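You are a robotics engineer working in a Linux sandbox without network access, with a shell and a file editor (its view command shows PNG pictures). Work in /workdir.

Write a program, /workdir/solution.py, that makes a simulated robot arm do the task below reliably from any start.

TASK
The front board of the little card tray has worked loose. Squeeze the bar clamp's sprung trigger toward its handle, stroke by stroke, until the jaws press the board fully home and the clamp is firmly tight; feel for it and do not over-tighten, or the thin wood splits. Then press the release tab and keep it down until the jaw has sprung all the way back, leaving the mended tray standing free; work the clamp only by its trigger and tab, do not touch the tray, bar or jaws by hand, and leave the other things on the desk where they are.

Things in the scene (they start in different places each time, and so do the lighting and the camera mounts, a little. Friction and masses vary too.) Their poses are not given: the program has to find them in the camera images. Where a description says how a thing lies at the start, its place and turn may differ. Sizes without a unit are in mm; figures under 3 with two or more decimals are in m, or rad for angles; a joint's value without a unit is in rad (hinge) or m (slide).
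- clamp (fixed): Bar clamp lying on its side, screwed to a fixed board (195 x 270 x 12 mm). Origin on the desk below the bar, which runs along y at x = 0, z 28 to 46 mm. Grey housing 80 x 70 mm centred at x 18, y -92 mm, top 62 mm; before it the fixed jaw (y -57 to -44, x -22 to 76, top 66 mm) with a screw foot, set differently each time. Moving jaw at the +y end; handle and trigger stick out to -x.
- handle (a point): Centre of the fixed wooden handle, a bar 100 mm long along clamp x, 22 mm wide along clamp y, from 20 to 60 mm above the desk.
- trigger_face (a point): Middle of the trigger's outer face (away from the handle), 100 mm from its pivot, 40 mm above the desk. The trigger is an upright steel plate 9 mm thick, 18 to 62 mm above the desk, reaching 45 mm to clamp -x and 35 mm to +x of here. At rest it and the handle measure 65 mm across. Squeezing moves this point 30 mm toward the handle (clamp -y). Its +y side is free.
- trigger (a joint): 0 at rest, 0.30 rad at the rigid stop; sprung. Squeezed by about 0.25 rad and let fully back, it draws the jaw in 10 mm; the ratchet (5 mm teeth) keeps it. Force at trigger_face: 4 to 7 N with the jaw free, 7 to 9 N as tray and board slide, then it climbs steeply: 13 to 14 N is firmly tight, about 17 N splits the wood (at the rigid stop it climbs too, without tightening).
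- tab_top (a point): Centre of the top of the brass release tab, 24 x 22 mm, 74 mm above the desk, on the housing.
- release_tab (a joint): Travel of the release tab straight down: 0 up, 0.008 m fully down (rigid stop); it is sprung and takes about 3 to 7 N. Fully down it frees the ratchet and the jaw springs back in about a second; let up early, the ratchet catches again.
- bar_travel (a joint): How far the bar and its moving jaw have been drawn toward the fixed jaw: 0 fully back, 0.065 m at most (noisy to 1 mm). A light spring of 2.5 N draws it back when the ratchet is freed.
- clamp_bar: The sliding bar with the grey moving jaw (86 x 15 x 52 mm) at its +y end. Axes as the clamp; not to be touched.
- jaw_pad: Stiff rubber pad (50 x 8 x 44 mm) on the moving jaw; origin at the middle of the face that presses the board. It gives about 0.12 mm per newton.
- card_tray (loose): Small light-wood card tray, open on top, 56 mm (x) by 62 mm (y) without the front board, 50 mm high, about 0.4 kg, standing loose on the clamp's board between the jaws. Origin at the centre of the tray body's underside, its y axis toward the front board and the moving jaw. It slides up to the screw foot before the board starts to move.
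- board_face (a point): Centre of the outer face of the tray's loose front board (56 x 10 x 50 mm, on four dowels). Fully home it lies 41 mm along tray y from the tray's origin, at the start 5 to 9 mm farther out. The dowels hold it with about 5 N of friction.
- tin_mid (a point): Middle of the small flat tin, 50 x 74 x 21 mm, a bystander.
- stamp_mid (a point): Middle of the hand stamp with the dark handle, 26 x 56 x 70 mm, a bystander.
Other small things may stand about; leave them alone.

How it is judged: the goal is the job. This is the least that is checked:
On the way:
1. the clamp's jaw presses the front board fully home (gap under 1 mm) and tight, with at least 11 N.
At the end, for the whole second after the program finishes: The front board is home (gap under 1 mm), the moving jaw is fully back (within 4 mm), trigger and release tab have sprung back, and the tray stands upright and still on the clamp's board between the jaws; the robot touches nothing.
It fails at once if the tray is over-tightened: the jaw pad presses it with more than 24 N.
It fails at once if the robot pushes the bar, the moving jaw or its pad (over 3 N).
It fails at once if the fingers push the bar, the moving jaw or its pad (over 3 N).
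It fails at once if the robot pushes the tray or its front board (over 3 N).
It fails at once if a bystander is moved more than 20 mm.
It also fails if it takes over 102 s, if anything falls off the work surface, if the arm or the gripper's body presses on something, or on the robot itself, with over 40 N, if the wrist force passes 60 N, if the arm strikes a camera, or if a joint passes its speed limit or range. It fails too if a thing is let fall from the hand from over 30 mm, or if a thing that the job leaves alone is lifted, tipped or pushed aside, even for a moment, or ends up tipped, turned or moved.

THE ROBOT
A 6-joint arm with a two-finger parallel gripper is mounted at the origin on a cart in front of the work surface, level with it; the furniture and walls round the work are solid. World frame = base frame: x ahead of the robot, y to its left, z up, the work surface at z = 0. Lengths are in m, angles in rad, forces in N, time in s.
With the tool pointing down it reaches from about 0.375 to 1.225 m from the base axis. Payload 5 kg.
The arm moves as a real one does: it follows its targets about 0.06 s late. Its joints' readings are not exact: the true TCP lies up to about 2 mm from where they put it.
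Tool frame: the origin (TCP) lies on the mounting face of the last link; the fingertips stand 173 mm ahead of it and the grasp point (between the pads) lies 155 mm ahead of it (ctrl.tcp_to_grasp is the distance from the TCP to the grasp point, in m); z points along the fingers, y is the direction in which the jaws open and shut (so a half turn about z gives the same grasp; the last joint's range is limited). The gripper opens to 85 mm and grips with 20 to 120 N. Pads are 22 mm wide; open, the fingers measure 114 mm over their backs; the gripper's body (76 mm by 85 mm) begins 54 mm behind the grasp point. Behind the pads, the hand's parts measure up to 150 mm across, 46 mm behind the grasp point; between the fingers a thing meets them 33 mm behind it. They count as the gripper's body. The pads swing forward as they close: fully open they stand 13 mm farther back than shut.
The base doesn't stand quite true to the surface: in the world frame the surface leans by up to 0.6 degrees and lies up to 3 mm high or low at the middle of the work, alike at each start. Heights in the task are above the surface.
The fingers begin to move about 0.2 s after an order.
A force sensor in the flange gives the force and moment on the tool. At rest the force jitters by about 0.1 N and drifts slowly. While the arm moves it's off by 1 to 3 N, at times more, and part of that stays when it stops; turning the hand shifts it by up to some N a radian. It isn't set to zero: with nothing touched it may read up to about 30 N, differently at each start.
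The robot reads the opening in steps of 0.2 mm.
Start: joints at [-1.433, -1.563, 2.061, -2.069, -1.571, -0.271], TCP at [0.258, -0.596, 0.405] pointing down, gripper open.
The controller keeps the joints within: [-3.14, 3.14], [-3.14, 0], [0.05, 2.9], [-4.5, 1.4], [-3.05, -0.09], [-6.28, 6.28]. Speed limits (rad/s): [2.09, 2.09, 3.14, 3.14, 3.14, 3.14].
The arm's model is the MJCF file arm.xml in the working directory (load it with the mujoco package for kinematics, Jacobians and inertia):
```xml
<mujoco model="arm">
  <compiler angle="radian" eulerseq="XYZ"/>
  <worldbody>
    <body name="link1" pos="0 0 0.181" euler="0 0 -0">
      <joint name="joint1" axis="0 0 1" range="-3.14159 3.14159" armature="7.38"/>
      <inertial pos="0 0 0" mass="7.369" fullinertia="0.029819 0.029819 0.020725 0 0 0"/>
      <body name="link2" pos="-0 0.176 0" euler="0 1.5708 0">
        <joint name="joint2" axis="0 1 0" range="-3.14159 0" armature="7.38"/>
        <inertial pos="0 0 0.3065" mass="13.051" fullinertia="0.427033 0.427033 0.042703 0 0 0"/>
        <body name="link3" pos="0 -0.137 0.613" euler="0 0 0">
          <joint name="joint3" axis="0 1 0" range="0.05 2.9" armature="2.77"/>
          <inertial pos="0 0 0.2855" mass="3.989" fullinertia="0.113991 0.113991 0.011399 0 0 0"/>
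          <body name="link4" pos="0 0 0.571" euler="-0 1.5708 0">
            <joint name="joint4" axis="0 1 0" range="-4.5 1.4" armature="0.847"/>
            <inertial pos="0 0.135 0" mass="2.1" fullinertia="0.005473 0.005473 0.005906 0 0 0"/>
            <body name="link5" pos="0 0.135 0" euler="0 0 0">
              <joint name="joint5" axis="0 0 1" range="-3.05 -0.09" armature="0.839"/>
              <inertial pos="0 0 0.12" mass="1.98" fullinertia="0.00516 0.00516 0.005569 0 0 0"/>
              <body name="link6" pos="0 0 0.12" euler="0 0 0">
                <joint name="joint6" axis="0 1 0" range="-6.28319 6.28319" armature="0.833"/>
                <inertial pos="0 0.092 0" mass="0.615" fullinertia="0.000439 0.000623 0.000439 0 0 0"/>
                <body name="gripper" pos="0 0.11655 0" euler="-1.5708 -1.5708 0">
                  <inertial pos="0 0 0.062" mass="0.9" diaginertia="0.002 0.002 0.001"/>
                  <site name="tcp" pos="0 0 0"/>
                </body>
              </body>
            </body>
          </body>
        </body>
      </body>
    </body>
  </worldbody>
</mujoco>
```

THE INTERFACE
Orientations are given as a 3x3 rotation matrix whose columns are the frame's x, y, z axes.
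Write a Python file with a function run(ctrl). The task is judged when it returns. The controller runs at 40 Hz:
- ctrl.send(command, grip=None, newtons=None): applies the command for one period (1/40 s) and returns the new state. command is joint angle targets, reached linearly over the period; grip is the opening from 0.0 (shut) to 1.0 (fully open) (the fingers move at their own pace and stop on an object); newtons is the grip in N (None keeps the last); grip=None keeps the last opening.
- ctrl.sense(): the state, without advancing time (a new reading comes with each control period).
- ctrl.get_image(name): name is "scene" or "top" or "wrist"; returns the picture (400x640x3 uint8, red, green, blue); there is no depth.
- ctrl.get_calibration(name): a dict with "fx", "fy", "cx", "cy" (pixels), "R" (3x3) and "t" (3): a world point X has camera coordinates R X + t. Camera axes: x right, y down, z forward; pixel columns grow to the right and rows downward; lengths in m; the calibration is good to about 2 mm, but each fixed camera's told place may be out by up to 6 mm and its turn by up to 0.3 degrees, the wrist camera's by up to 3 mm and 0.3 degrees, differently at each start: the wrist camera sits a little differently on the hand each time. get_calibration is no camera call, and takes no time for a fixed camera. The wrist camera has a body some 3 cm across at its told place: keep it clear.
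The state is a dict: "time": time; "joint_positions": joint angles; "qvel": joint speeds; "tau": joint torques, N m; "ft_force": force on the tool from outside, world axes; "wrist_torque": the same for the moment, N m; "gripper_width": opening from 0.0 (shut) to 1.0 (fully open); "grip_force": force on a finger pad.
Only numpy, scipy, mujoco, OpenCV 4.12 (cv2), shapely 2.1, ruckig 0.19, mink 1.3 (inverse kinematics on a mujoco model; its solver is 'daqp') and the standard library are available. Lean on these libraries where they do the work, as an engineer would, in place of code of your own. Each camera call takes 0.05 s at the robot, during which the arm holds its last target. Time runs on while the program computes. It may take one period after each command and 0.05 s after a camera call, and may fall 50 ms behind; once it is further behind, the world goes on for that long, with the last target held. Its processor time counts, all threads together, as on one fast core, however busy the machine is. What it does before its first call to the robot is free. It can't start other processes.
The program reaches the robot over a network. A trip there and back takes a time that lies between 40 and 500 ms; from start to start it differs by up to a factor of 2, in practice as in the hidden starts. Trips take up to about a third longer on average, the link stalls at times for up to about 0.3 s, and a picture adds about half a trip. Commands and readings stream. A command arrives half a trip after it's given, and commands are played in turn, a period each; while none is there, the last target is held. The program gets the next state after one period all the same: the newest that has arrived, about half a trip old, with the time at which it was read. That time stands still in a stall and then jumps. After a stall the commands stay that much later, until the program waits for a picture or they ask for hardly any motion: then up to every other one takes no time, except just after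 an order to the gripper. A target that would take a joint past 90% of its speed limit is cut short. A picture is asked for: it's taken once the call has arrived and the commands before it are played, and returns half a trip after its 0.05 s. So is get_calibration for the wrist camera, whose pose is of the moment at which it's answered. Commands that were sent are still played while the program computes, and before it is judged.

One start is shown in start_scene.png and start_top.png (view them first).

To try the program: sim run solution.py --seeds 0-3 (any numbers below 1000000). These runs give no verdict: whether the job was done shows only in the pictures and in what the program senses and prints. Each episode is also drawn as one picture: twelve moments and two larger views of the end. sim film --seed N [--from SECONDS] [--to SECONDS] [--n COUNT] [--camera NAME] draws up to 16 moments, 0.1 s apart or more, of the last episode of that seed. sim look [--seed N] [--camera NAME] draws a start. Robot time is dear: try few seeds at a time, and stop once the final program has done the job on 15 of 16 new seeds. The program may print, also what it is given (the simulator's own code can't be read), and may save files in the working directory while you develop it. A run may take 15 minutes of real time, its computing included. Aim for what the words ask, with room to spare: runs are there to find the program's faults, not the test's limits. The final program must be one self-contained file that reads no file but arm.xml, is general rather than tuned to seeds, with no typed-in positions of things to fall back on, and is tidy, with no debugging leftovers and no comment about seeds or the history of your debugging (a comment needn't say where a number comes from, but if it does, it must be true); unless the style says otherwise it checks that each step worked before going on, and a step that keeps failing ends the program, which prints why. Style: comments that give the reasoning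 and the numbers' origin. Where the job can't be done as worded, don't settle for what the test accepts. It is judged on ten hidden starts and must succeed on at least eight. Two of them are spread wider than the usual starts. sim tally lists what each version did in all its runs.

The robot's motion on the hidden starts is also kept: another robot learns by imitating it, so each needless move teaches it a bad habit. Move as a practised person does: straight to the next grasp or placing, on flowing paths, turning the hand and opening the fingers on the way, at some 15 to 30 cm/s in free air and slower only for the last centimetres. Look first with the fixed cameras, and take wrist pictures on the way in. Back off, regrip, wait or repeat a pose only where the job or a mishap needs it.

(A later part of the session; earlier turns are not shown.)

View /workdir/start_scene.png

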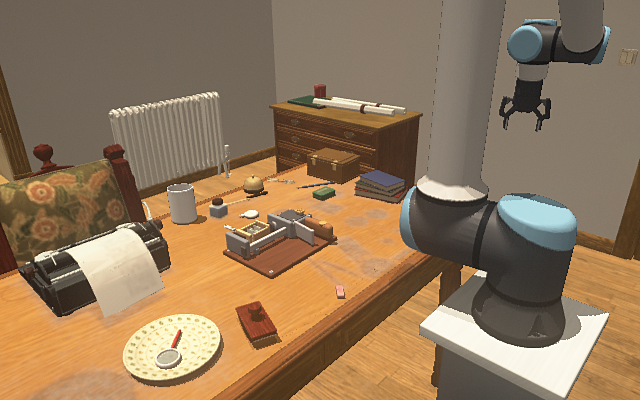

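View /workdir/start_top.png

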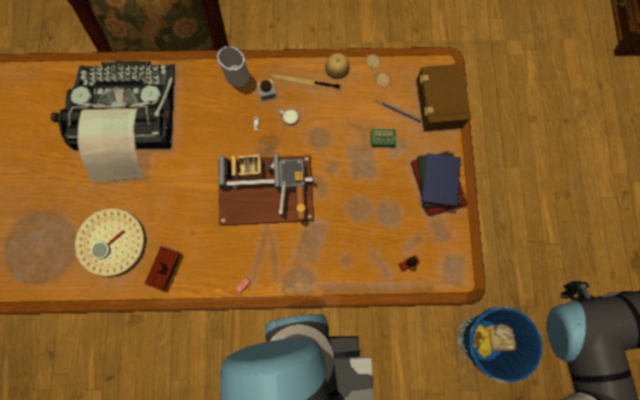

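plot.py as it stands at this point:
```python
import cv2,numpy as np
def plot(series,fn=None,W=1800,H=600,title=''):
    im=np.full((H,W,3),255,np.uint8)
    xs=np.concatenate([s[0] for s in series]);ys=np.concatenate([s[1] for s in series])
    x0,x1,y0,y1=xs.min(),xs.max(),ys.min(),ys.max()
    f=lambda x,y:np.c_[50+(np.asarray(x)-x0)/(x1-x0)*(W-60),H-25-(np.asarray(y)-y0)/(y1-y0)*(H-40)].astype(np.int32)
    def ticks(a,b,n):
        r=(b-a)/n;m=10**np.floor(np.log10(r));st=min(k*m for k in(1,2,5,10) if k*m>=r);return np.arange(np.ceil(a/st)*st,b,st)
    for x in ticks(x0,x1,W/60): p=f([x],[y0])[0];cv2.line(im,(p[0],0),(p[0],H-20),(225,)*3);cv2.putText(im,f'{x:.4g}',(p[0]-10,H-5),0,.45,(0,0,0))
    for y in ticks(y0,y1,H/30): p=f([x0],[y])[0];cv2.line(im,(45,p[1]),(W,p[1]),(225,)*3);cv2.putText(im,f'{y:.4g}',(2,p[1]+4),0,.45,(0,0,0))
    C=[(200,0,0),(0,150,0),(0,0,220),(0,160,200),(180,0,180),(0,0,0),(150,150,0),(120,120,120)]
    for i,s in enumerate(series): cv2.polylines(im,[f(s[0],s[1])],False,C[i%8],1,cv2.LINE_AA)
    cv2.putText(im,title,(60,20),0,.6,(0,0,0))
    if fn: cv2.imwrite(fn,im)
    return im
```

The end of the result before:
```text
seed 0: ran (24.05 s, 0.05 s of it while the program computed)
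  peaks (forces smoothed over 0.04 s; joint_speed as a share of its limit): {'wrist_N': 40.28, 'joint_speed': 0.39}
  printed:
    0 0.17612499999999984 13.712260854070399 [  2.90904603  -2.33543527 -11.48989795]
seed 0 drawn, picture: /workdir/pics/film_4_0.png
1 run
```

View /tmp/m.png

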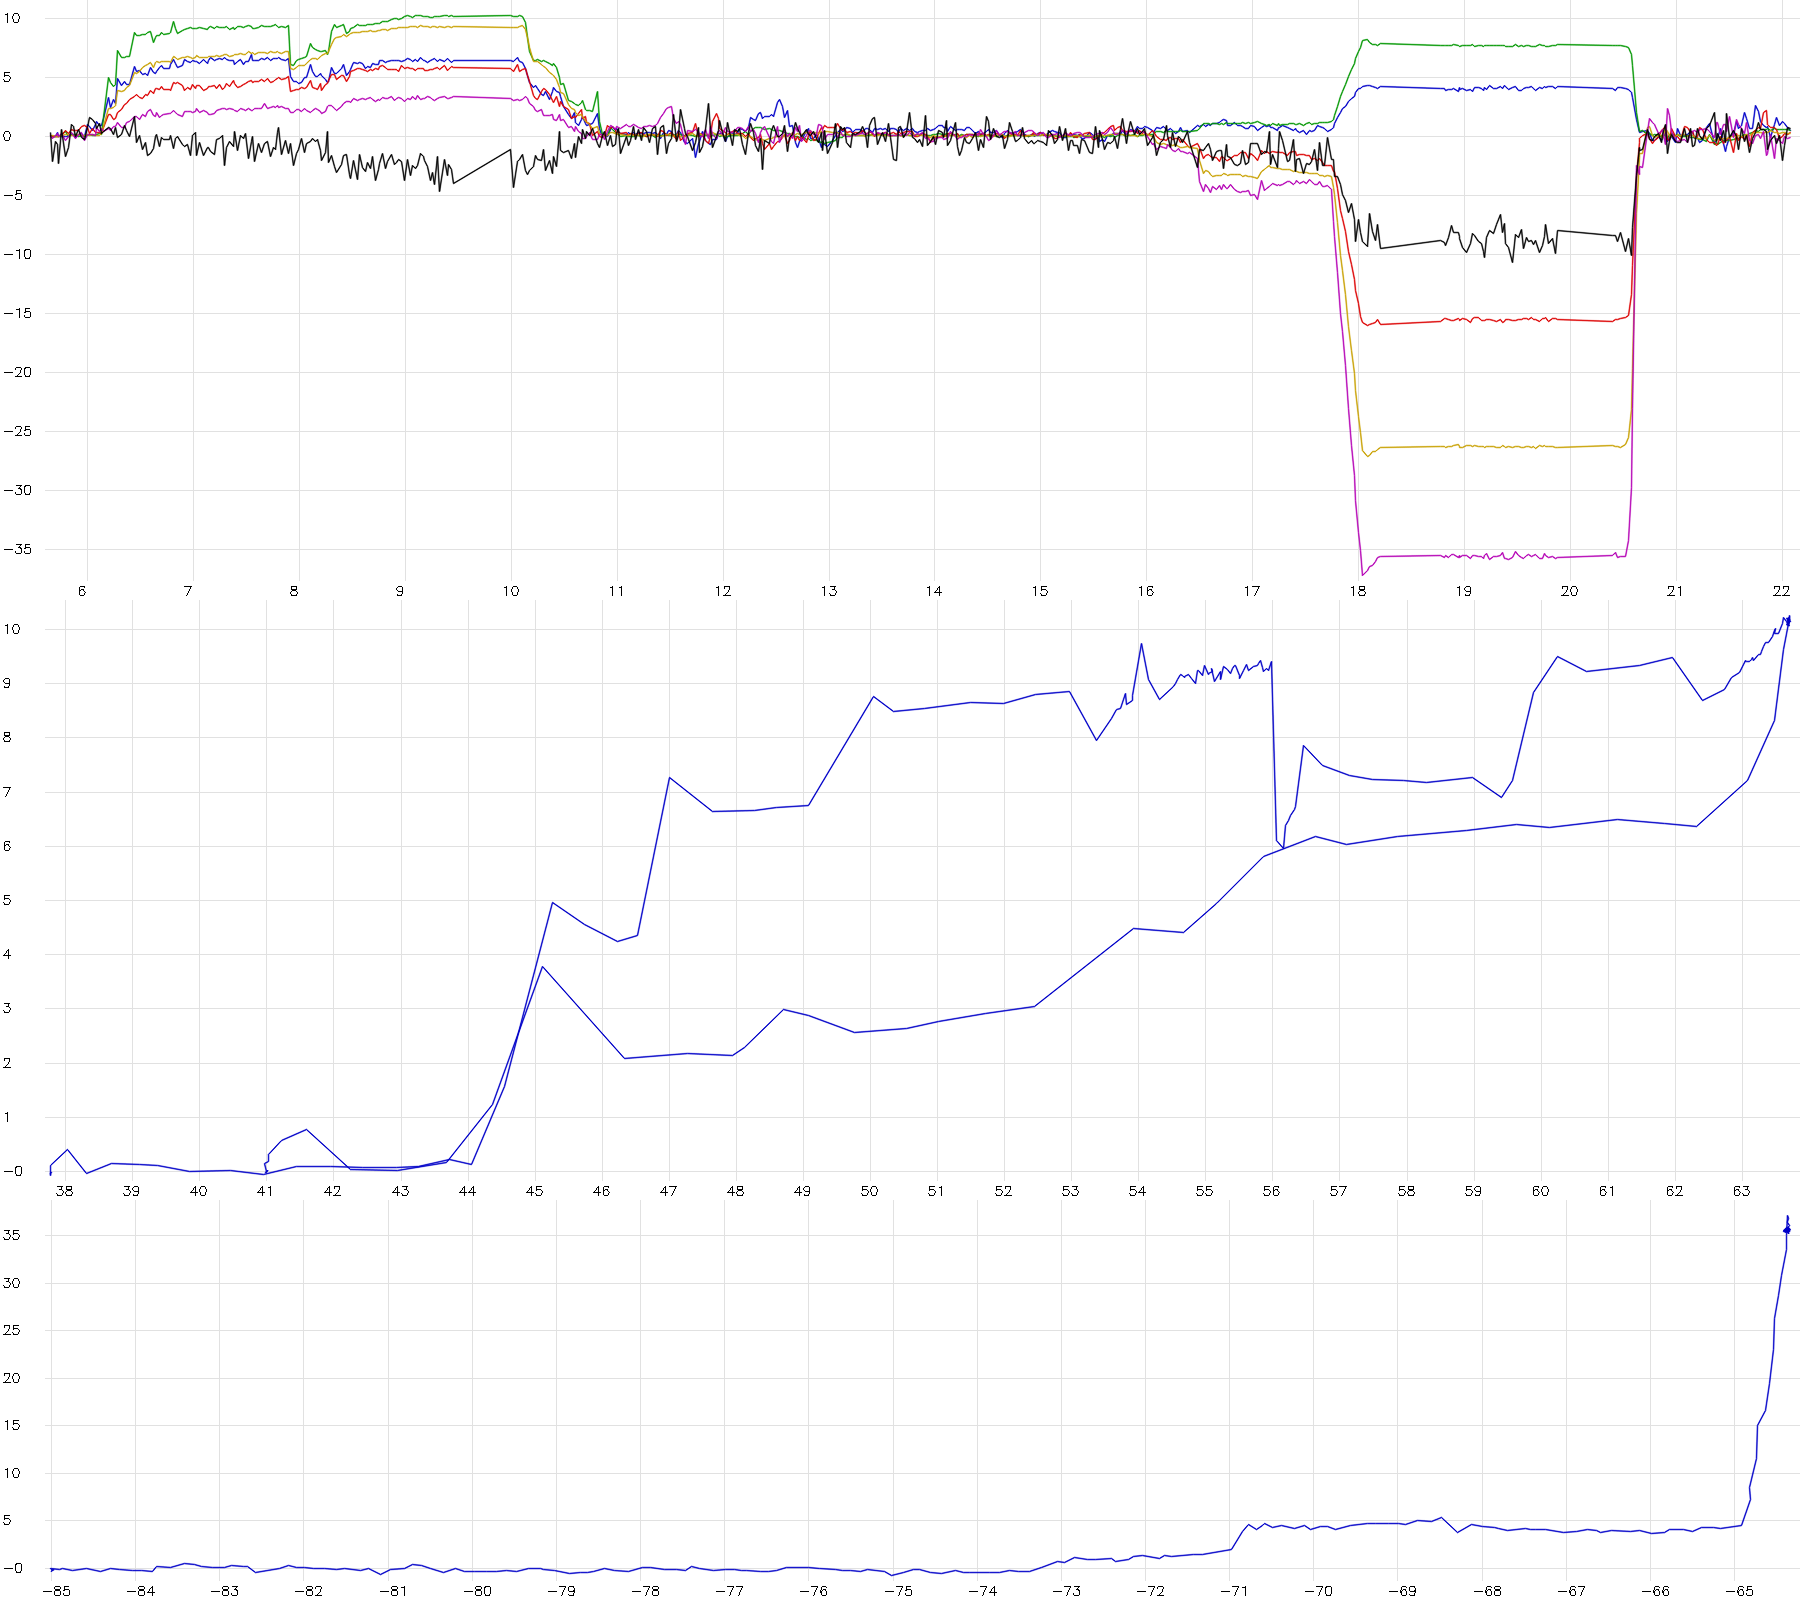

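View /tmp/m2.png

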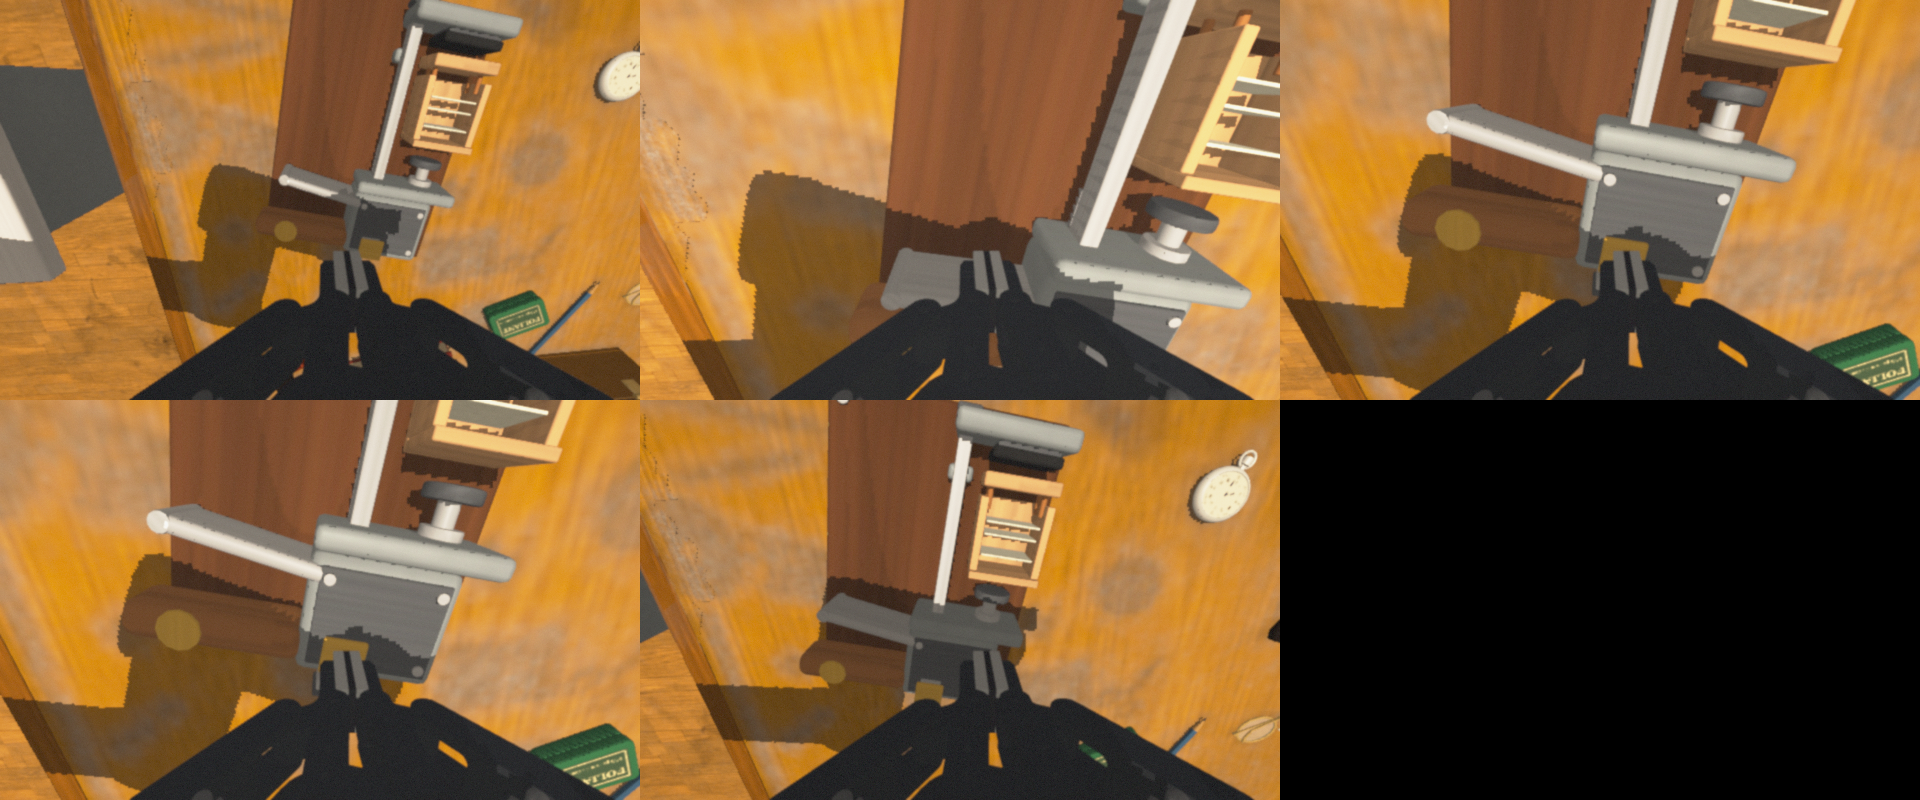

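```bash
cd /workdir; cat > /tmp/d.py <<'E'
import sys;sys.path.insert(0,'.')
from plot import *
import pickle,mujoco
np.set_printoptions(precision=2,suppress=True,linewidth=200)
pics,l,o,Rz,H=pickle.load(open('data/p2.pkl','rb'))
i0=[e['tag'] for e in l].index('in0')
g=lambda k:np.array([e[k] for e in l])
t=g('time');F=g('ft_force');M=g('wrist_torque');F=(F-F[i0-8:i0].mean(0))@Rz;M=(M-M[i0-8:i0].mean(0))@Rz
P=(g('tip')-o)@Rz*1000;C=(g('cmd')-o)@Rz*1000
for i in range(i0+14,i0+215,2): print(l[i]['tag'],round(t[i],2),P[i],F[i],M[i]/.28,round(l[i]['gripper_width'],3),round(l[i]['grip_force'],1))
for i in range(len(l)):
    if l[i]['tag'][:3]=='tab' and i%4==0 and P[i,2]<75: print(l[i]['tag'],round(t[i],2),P[i],C[i,2].round(2),F[i],M[i]/.29,round(l[i]['gripper_width'],3))
m=mujoco.MjModel.from_xml_path('arm.xml');d=mujoco.MjData(m)
def fk(q):
    d.qpos[:]=q;mujoco.mj_kinematics(m,d);T=np.eye(4);T[:3,:3]=d.site_xmat[0].reshape(3,3);T[:3,3]=d.site_xpos[0];return T
D=pickle.load(open('data/p0_0.pkl','rb'));c=D['wrist'][1]
K=np.array([[c['fx'],0,c['cx']],[0,c['fy'],c['cy']],[0,0,1]]);E=K@np.c_[c['R'],c['t']]@fk(D['s']['joint_positions'])
def rect(i,z):
    A=np.array([[.0002,0,-.12],[0,-.0002,0],[0,0,z]]);A=Rz@A;A[:,2]+=o
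    return cv2.warpPerspective(pics[i][0],E@np.linalg.inv(fk(pics[i][2]['joint_positions']))@np.vstack([A,[0,0,1]]),(950,700),flags=cv2.WARP_INVERSE_MAP|cv2.INTER_CUBIC)
cv2.imwrite('/tmp/m.png',np.vstack([np.hstack([rect(1,.06),rect(2,.06)]),np.hstack([rect(1,.016),rect(0,.016)])])[:,:,::-1])
E
python /tmp/d.py
```

View /tmp/m.png

```text
in0 5.99 [-48.12 -41.43  42.01] [ 0.58  1.07 -0.24] [ 0.07 -0.06 -0.02] 0.0 0.0
in0 6.04 [-48.38 -42.42  41.99] [ 0.59  0.55 -0.21] [ 0.06 -0.06 -0.05] 0.0 0.0
in0 6.08 [-48.6  -43.26  41.97] [ 0.09  1.21 -0.81] [ 0.07 -0.04 -0.02] 0.0 0.0
in0 6.12 [-48.75 -44.06  42.  ] [ 0.09  0.9  -0.66] [ 0.1 -0.1  0. ] 0.0 0.0
in0 6.19 [-49.02 -45.26  42.01] [ 1.19  3.51 -0.88] [ 3.27 -0.87  0.06] -0.0 1.6
in0 6.24 [-49.22 -46.22  42.01] [ 0.84  3.22 -1.03] [ 2.84 -1.    0.08] -0.0 1.4
in0 6.28 [-49.33 -47.    42.03] [ 1.14  5.12 -1.42] [ 4.85 -1.54  0.15] -0.0 2.3
in0 6.35 [-49.53 -48.27  42.05] [ 1.83  4.98 -0.99] [ 4.48 -1.62  0.11] -0.0 2.2
in0 6.37 [-49.62 -48.6   42.03] [ 1.95  4.75 -1.46] [ 4.53 -1.75  0.13] -0.0 2.2
in0 6.44 [-49.86 -50.04  42.05] [ 2.28  6.34 -2.05] [ 5.93 -2.32  0.14] -0.0 2.9
in0 6.48 [-49.97 -50.8   42.03] [ 2.24  5.96 -1.77] [ 5.8 -2.4  0.2] -0.0 2.8
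in0 6.54 [-50.14 -51.99  42.02] [ 2.54  5.74 -1.97] [ 5.91 -2.67  0.24] -0.0 2.9
in0 6.59 [-50.26 -52.96  42.04] [ 2.8   6.24 -2.59] [ 6.07 -2.79  0.28] -0.0 2.9
in0 6.64 [-50.34 -53.59  42.02] [ 3.07  5.85 -1.97] [ 5.77 -2.84  0.23] -0.0 2.9
in0 6.68 [-50.33 -53.73  42.06] [ 2.87  6.33 -1.95] [ 5.89 -2.86  0.26] -0.0 2.9
in0 6.72 [-50.36 -53.82  42.03] [ 2.86  6.22 -2.17] [ 5.94 -2.9   0.25] -0.0 2.9
in0 6.78 [-50.34 -53.91  42.05] [ 2.71  6.55 -2.25] [ 6.03 -2.84  0.23] -0.0 2.9
in0 6.82 [-50.36 -54.14  42.07] [ 3.35  6.7  -2.36] [ 6.26 -3.02  0.25] -0.0 3.0
in0 6.89 [-50.39 -54.52  42.06] [ 3.14  6.5  -2.04] [ 6.18 -3.06  0.27] -0.0 3.0
in0 6.94 [-50.42 -54.58  42.04] [ 2.95  6.87 -2.46] [ 6.27 -3.1   0.28] -0.0 3.0
in0 6.99 [-50.45 -54.66  42.03] [ 3.21  6.99 -2.38] [ 6.29 -3.    0.24] -0.0 3.0
in0 7.02 [-50.42 -54.69  42.06] [ 3.15  6.81 -2.69] [ 6.31 -3.13  0.31] -0.0 3.0
in0 7.09 [-50.47 -54.79  42.04] [ 2.68  6.97 -2.53] [ 6.27 -3.06  0.31] -0.0 3.0
in0 7.14 [-50.45 -54.87  42.05] [ 3.03  6.9  -2.22] [ 6.36 -3.05  0.28] -0.0 3.0
in0 7.19 [-50.46 -54.95  42.06] [ 3.13  6.95 -2.26] [ 6.31 -3.07  0.31] -0.0 3.0
in0 7.24 [-50.42 -55.04  42.07] [ 3.19  7.11 -2.65] [ 6.32 -3.07  0.26] -0.0 3.0
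in0 7.29 [-50.47 -55.1   42.06] [ 2.85  7.15 -2.73] [ 6.37 -3.18  0.35] -0.0 3.0
in0 7.33 [-50.46 -55.14  42.06] [ 3.05  6.87 -2.75] [ 6.24 -3.11  0.27] -0.0 3.0
in0 7.38 [-50.49 -55.22  42.05] [ 3.31  6.64 -2.51] [ 6.28 -3.2   0.24] -0.0 3.0
in0 7.44 [-50.48 -55.33  42.06] [ 3.05  6.96 -2.73] [ 6.4  -3.25  0.26] -0.0 3.1
in0 7.49 [-50.49 -55.4   42.05] [ 3.29  6.92 -2.57] [ 6.41 -3.2   0.25] -0.0 3.0
in0 7.54 [-50.54 -55.44  42.01] [ 3.42  7.52 -2.6 ] [ 6.45 -3.24  0.28] -0.0 3.1
in0 7.58 [-50.52 -55.49  42.06] [ 3.42  7.01 -2.74] [ 6.29 -3.21  0.34] -0.0 3.0
in0 7.64 [-50.51 -55.6   42.05] [ 3.53  7.22 -2.71] [ 6.48 -3.29  0.31] -0.0 3.1
in0 7.69 [-50.51 -55.71  42.08] [ 3.65  7.31 -2.71] [ 6.44 -3.21  0.28] -0.0 3.1
in0 7.75 [-50.53 -55.78  42.05] [ 3.38  7.16 -2.91] [ 6.48 -3.28  0.3 ] -0.0 3.1
in0 7.79 [-50.53 -55.85  42.06] [ 3.63  7.21 -3.  ] [ 6.44 -3.31  0.26] -0.0 3.0
in0 7.82 [-50.5  -55.91  42.09] [ 3.55  7.11 -2.91] [ 6.42 -3.24  0.32] -0.0 3.0
in0 7.89 [-50.58 -55.99  42.03] [ 3.82  7.21 -2.72] [ 6.51 -3.33  0.32] -0.0 3.0
in0 7.94 [-50.58 -56.16  42.05] [ 2.98  5.09 -2.28] [ 4.24 -2.76  0.3 ] -0.0 2.0
in0 7.99 [-50.62 -56.24  42.04] [ 3.08  4.96 -2.56] [ 4.6  -2.9   0.26] -0.0 2.1
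in0 8.04 [-50.59 -56.33  42.07] [ 3.07  5.49 -2.61] [ 4.72 -2.91  0.27] -0.0 2.2
in0 8.1 [-50.62 -56.46  42.02] [ 3.57  6.72 -2.38] [ 5.49 -3.06  0.25] -0.0 2.4
in0 8.15 [-50.66 -57.15  42.03] [ 3.12  5.57 -2.66] [ 5.17 -3.2   0.26] -0.0 2.4
in0 8.19 [-50.72 -57.95  42.06] [ 3.44  5.92 -2.4 ] [ 5.13 -3.31  0.29] -0.0 2.4
in0 8.24 [-50.81 -58.97  42.05] [ 3.5   5.42 -2.36] [ 5.19 -3.43  0.31] -0.0 2.4
in0 8.28 [-50.82 -59.57  42.05] [ 3.81  5.25 -2.9 ] [ 5.17 -3.56  0.34] -0.0 2.5
in0 8.32 [-50.86 -60.24  42.03] [ 4.22  6.04 -2.67] [ 6.69 -3.98  0.4 ] -0.0 3.1
in0 8.39 [-50.87 -61.47  42.09] [ 4.06  6.37 -2.83] [ 6.61 -4.09  0.4 ] -0.0 3.0
in0 8.44 [-50.92 -62.41  42.07] [ 3.7   5.74 -3.25] [ 6.21 -4.18  0.37] -0.0 3.0
in0 8.48 [-50.93 -62.84  42.08] [ 4.41  6.32 -3.2 ] [ 6.51 -4.27  0.45] -0.0 3.0
in0 8.54 [-50.95 -63.04  42.06] [ 4.61  6.89 -3.42] [ 6.71 -4.3   0.46] -0.0 3.0
in0 8.59 [-50.97 -63.06  42.02] [ 4.48  6.88 -3.51] [ 6.69 -4.32  0.42] -0.0 3.0
in0 8.64 [-50.94 -63.13  42.07] [ 4.4   6.59 -3.57] [ 6.73 -4.36  0.41] -0.0 3.0
in0 8.69 [-50.98 -63.17  42.04] [ 4.4   6.82 -3.48] [ 6.71 -4.34  0.39] -0.0 3.1
in0 8.74 [-50.94 -63.26  42.07] [ 4.53  6.77 -3.42] [ 6.79 -4.38  0.43] -0.0 3.1
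in0 8.78 [-50.97 -63.31  42.06] [ 4.75  7.18 -3.63] [ 6.89 -4.4   0.39] -0.0 3.1
in0 8.83 [-50.96 -63.39  42.04] [ 4.48  7.02 -3.6 ] [ 6.92 -4.37  0.41] -0.0 3.1
hold0 8.89 [-50.92 -63.48  42.07] [ 4.45  7.12 -3.42] [ 7.07 -4.42  0.42] -0.0 3.2
hold0 8.93 [-51.   -63.48  42.03] [ 4.28  7.12 -3.69] [ 7.05 -4.51  0.41] -0.0 3.2
hold0 8.99 [-50.93 -63.59  42.09] [ 4.55  7.17 -3.36] [ 7.16 -4.48  0.48] -0.0 3.2
hold0 9.04 [-50.95 -63.65  42.07] [ 4.53  7.19 -3.48] [ 7.19 -4.48  0.46] -0.0 3.3
hold0 9.09 [-50.93 -63.68  42.09] [ 4.31  7.2  -3.48] [ 7.23 -4.49  0.44] -0.0 3.3
hold0 9.14 [-51.   -63.67  42.04] [ 4.46  7.37 -3.47] [ 7.24 -4.55  0.4 ] -0.0 3.3
hold0 9.18 [-50.93 -63.7   42.08] [ 4.4   7.08 -3.57] [ 7.21 -4.5   0.42] -0.0 3.3
hold0 9.23 [-50.97 -63.69  42.05] [ 4.45  7.11 -3.65] [ 7.13 -4.46  0.47] -0.0 3.3
hold0 9.28 [-50.98 -63.66  42.07] [ 4.49  7.34 -3.43] [ 7.17 -4.52  0.49] -0.0 3.3
hold0 9.32 [-50.95 -63.67  42.05] [ 4.46  7.22 -3.63] [ 7.17 -4.52  0.51] -0.0 3.3
hold0 9.39 [-50.98 -63.66  42.05] [ 4.34  7.29 -3.62] [ 7.22 -4.49  0.46] -0.0 3.3
hold0 9.43 [-50.92 -63.7   42.08] [ 4.72  7.   -3.62] [ 7.26 -4.46  0.44] -0.0 3.3
hold0 9.45 [-50.96 -63.7   42.07] [ 4.57  7.16 -3.75] [ 7.2  -4.51  0.49] -0.0 3.3
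out0 10.02 [-50.93 -63.7   42.07] [ 4.33  7.   -3.42] [ 7.19 -4.47  0.5 ] -0.0 3.3
out0 10.07 [-50.96 -63.67  42.07] [ 4.33  7.   -3.36] [ 7.22 -4.5   0.41] -0.0 3.3
out0 10.13 [-50.99 -63.62  42.05] [ 4.67  6.44 -3.73] [ 6.85 -4.44  0.44] -0.0 3.2
out0 10.18 [-50.93 -63.08  42.09] [ 3.82  5.1  -3.03] [ 5.21 -3.78  0.38] -0.0 2.4
out0 10.22 [-50.93 -61.84  42.04] [ 2.42  4.65 -2.41] [ 4.6  -3.14  0.29] -0.0 2.2
out0 10.28 [-50.82 -60.12  42.07] [ 3.09  4.02 -2.5 ] [ 4.53 -2.97  0.3 ] -0.0 2.1
out0 10.32 [-50.79 -58.89  42.06] [ 3.21  4.33 -1.96] [ 4.46 -2.82  0.32] -0.0 2.1
out0 10.38 [-50.71 -57.1   42.02] [ 2.36  4.12 -2.08] [ 4.24 -2.49  0.31] -0.0 2.1
out0 10.42 [-50.59 -55.86  42.03] [ 2.64  4.26 -1.53] [ 4.07 -2.26  0.27] -0.0 1.9
out0 10.47 [-50.44 -54.66  42.05] [ 2.33  3.78 -1.54] [ 3.09 -1.77  0.18] -0.0 1.5
out0 10.54 [-50.24 -52.45  42.01] [ 1.87  2.18 -0.86] [ 2.15 -1.27  0.14] -0.0 1.0
out0 10.59 [-50.05 -51.01  42.01] [ 1.27  2.21 -0.51] [ 1.93 -1.06  0.11] -0.0 0.9
out0 10.63 [-49.82 -49.77  42.01] [ 1.73  1.17 -0.44] [ 1.76 -0.79  0.07] -0.0 0.8
out0 10.68 [-49.63 -48.7   42.03] [1.18 1.91 0.12] [ 2.   -0.68  0.04] -0.0 0.9
out0 10.71 [-49.52 -47.94  42.04] [ 0.94  1.12 -0.04] [ 1.44 -0.49  0.03] -0.0 0.8
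rest0 10.77 [-49.24 -46.33  42.03] [-0.16  1.06  0.2 ] [ 1.34 -0.19  0.  ] -0.0 0.7
rest0 10.83 [-48.84 -44.36  42.01] [-0.12  0.63 -0.17] [0.77 0.01 0.04] -0.0 0.3
rest0 10.88 [-48.52 -42.95  42.01] [-0.01  0.11  0.3 ] [ 0.01 -0.   -0.02] 0.0 0.0
rest0 10.93 [-48.17 -41.59  42.01] [ 0.55  0.65 -0.93] [ 0.5  -0.1   0.01] 0.0 0.0
rest0 10.98 [-48.04 -41.03  42.01] [ 0.49  0.55 -0.63] [ 0.21 -0.1   0.03] 0.0 0.0
rest0 11.01 [-48.02 -40.96  42.01] [ 0.31  0.4  -0.77] [ 0.11 -0.07 -0.02] 0.0 0.0
rest0 11.08 [-48.05 -41.    41.98] [ 0.31  0.1  -0.97] [ 0.01 -0.02  0.  ] 0.0 0.0
rest0 11.12 [-48.03 -41.    41.99] [ 0.2   0.16 -0.81] [-0.   -0.06  0.02] 0.0 0.0
up 11.18 [-48.03 -41.02  42.  ] [ 0.01  0.09 -0.91] [ 0.06 -0.09  0.02] 0.0 0.0
up 11.22 [-48.04 -41.03  42.  ] [ 0.31  0.24 -0.68] [-0.01 -0.04  0.01] 0.0 0.0
up 11.28 [-48.04 -41.    41.99] [-0.1   0.22 -0.87] [-0.02 -0.07 -0.01] 0.0 0.0
up 11.33 [-48.04 -41.02  42.  ] [ 0.1   0.21 -0.84] [ 0.03 -0.08 -0.02] 0.0 0.0
up 11.38 [-48.05 -41.03  42.14] [-0.07  0.03 -1.05] [ 0.07 -0.01  0.06] 0.0 0.0
up 11.43 [-48.14 -41.04  42.7 ] [ 0.36  0.25 -1.92] [ 0.03 -0.03 -0.03] 0.0 0.0
up 11.48 [-48.22 -41.02  44.22] [ 0.08  0.34 -2.42] [ 0.07 -0.07  0.03] 0.0 0.0
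tab 15.72 [   4.4  -111.98   74.69] 73.62 [ 0.69  0.34 -0.15] [ 0.04 -0.12  0.04] 0.0
tab 15.82 [   4.38 -112.     74.16] 73.12 [ 0.34  0.41 -0.5 ] [ 0.05 -0.07 -0.01] 0.0
tab 15.93 [   4.38 -111.99   73.61] 72.62 [ 0.32  0.73 -0.29] [ 0.04 -0.07  0.  ] 0.0
tab 16.01 [   4.39 -111.98   73.23] 72.12 [-0.04  0.7   0.  ] [ 0.11 -0.05  0.03] 0.0
tab 16.13 [   4.45 -112.01   72.69] 71.62 [-0.44  0.67  0.84] [ 0.15  0.47 -0.01] -0.0
tab 16.23 [   4.42 -112.02   72.21] 71.12 [-0.22  0.69  0.9 ] [0.15 0.46 0.01] -0.0
tab 16.32 [   4.44 -112.     71.77] 70.62 [-0.69  0.72  1.29] [ 0.18  0.59 -0.03] -0.0
tab 16.4 [   4.41 -111.99   71.32] 70.12 [-1.01  0.23  1.39] [ 0.15  0.62 -0.01] -0.0
tab 16.53 [   4.52 -112.     70.78] 69.62 [-2.1   0.91  4.58] [ 0.3   1.96 -0.07] -0.0
tab 16.62 [   4.5  -112.04   70.49] 69.12 [-2.    1.02  4.23] [ 0.28  2.12 -0.05] -0.0
tab 16.73 [   4.5  -112.02   70.04] 68.62 [-2.05  1.3   3.99] [ 0.25  1.96 -0.02] -0.0
tab 16.82 [   4.55 -112.01   69.56] 68.12 [-1.83  1.1   4.45] [ 0.28  2.02 -0.03] -0.0
tab 16.93 [   4.51 -112.01   69.  ] 67.62 [-1.53  0.7   4.64] [ 0.29  2.07 -0.04] -0.0
tab 17.02 [   4.55 -112.02   68.6 ] 67.12 [-1.92  0.8   4.88] [ 0.3   2.19 -0.1 ] -0.0
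tab 17.13 [   4.49 -112.05   67.99] 66.62 [-1.49  0.85  4.37] [ 0.27  1.67 -0.05] -0.0
tab 17.23 [   4.49 -111.98   67.48] 66.12 [-1.47  0.43  4.15] [ 0.24  1.7  -0.01] -0.0
tab 17.32 [   4.5  -112.     67.03] 65.62 [-1.78  0.69  3.75] [ 0.29  1.79 -0.03] -0.0
tab 17.42 [   4.51 -112.02   66.6 ] 65.12 [-1.74  0.44  3.76] [ 0.25  1.86 -0.04] -0.0
tab 17.53 [   4.5  -111.97   65.99] 64.62 [-1.73  0.42  3.61] [ 0.32  1.99 -0.03] -0.0
tab 17.63 [   4.52 -111.99   65.5 ] 64.12 [-2.02  0.67  3.8 ] [ 0.32  2.06 -0.1 ] -0.0
tab 17.74 [   4.5  -112.     64.92] 63.62 [-2.58  0.36  4.48] [ 0.34  2.14 -0.05] -0.0
tabhold 17.83 [   4.69 -112.04   64.73] 63.25 [-6.71  1.76 14.91] [ 0.91  6.31 -0.22] -0.0
tabhold 17.93 [   4.91 -112.07   64.53] 63.25 [-11.56   2.75  26.01] [ 1.4  11.25 -0.45] -0.0
tabhold 18.02 [   5.07 -112.08   64.39] 63.25 [-16.15   3.3   34.77] [ 1.74 15.55 -0.62] -0.0
tabhold 18.13 [   5.11 -112.07   64.37] 63.25 [-16.73   3.43  36.05] [ 1.72 16.49 -0.68] -0.0
tabhold 18.77 [   5.1  -112.08   64.38] 63.25 [-16.56   3.22  35.2 ] [ 1.7  16.23 -0.63] -0.0
tabhold 18.88 [   5.12 -112.06   64.41] 63.25 [-16.5    3.18  35.19] [ 1.69 16.23 -0.68] -0.0
tabhold 18.96 [   5.06 -112.06   64.35] 63.25 [-16.46   3.2   35.39] [ 1.66 16.27 -0.65] -0.0
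tabhold 19.08 [   5.09 -112.07   64.36] 63.25 [-16.26   3.04  35.27] [ 1.74 16.27 -0.66] -0.0
tabhold 19.18 [   5.09 -112.1    64.36] 63.25 [-16.46   3.09  35.46] [ 1.64 16.23 -0.6 ] -0.0
tabhold 19.27 [   5.07 -112.06   64.34] 63.25 [-16.52   3.3   35.33] [ 1.71 16.27 -0.66] -0.0
tabhold 19.38 [   5.1  -112.06   64.39] 63.25 [-16.57   3.51  35.5 ] [ 1.7  16.23 -0.68] -0.0
tabhold 19.48 [   5.08 -112.06   64.36] 63.25 [-16.5    3.43  34.88] [ 1.73 16.23 -0.65] -0.0
tabhold 19.58 [   5.09 -112.06   64.35] 63.25 [-16.34   3.35  35.22] [ 1.69 16.25 -0.65] -0.0
tabhold 19.68 [   5.13 -112.07   64.41] 63.25 [-16.36   3.13  35.15] [ 1.65 16.32 -0.64] -0.0
tabhold 19.77 [   5.09 -112.08   64.39] 63.25 [-16.26   3.38  35.27] [ 1.67 16.22 -0.68] -0.0
tabhold 19.88 [   5.09 -112.07   64.34] 63.25 [-16.43   3.44  35.4 ] [ 1.74 16.31 -0.67] -0.0
```

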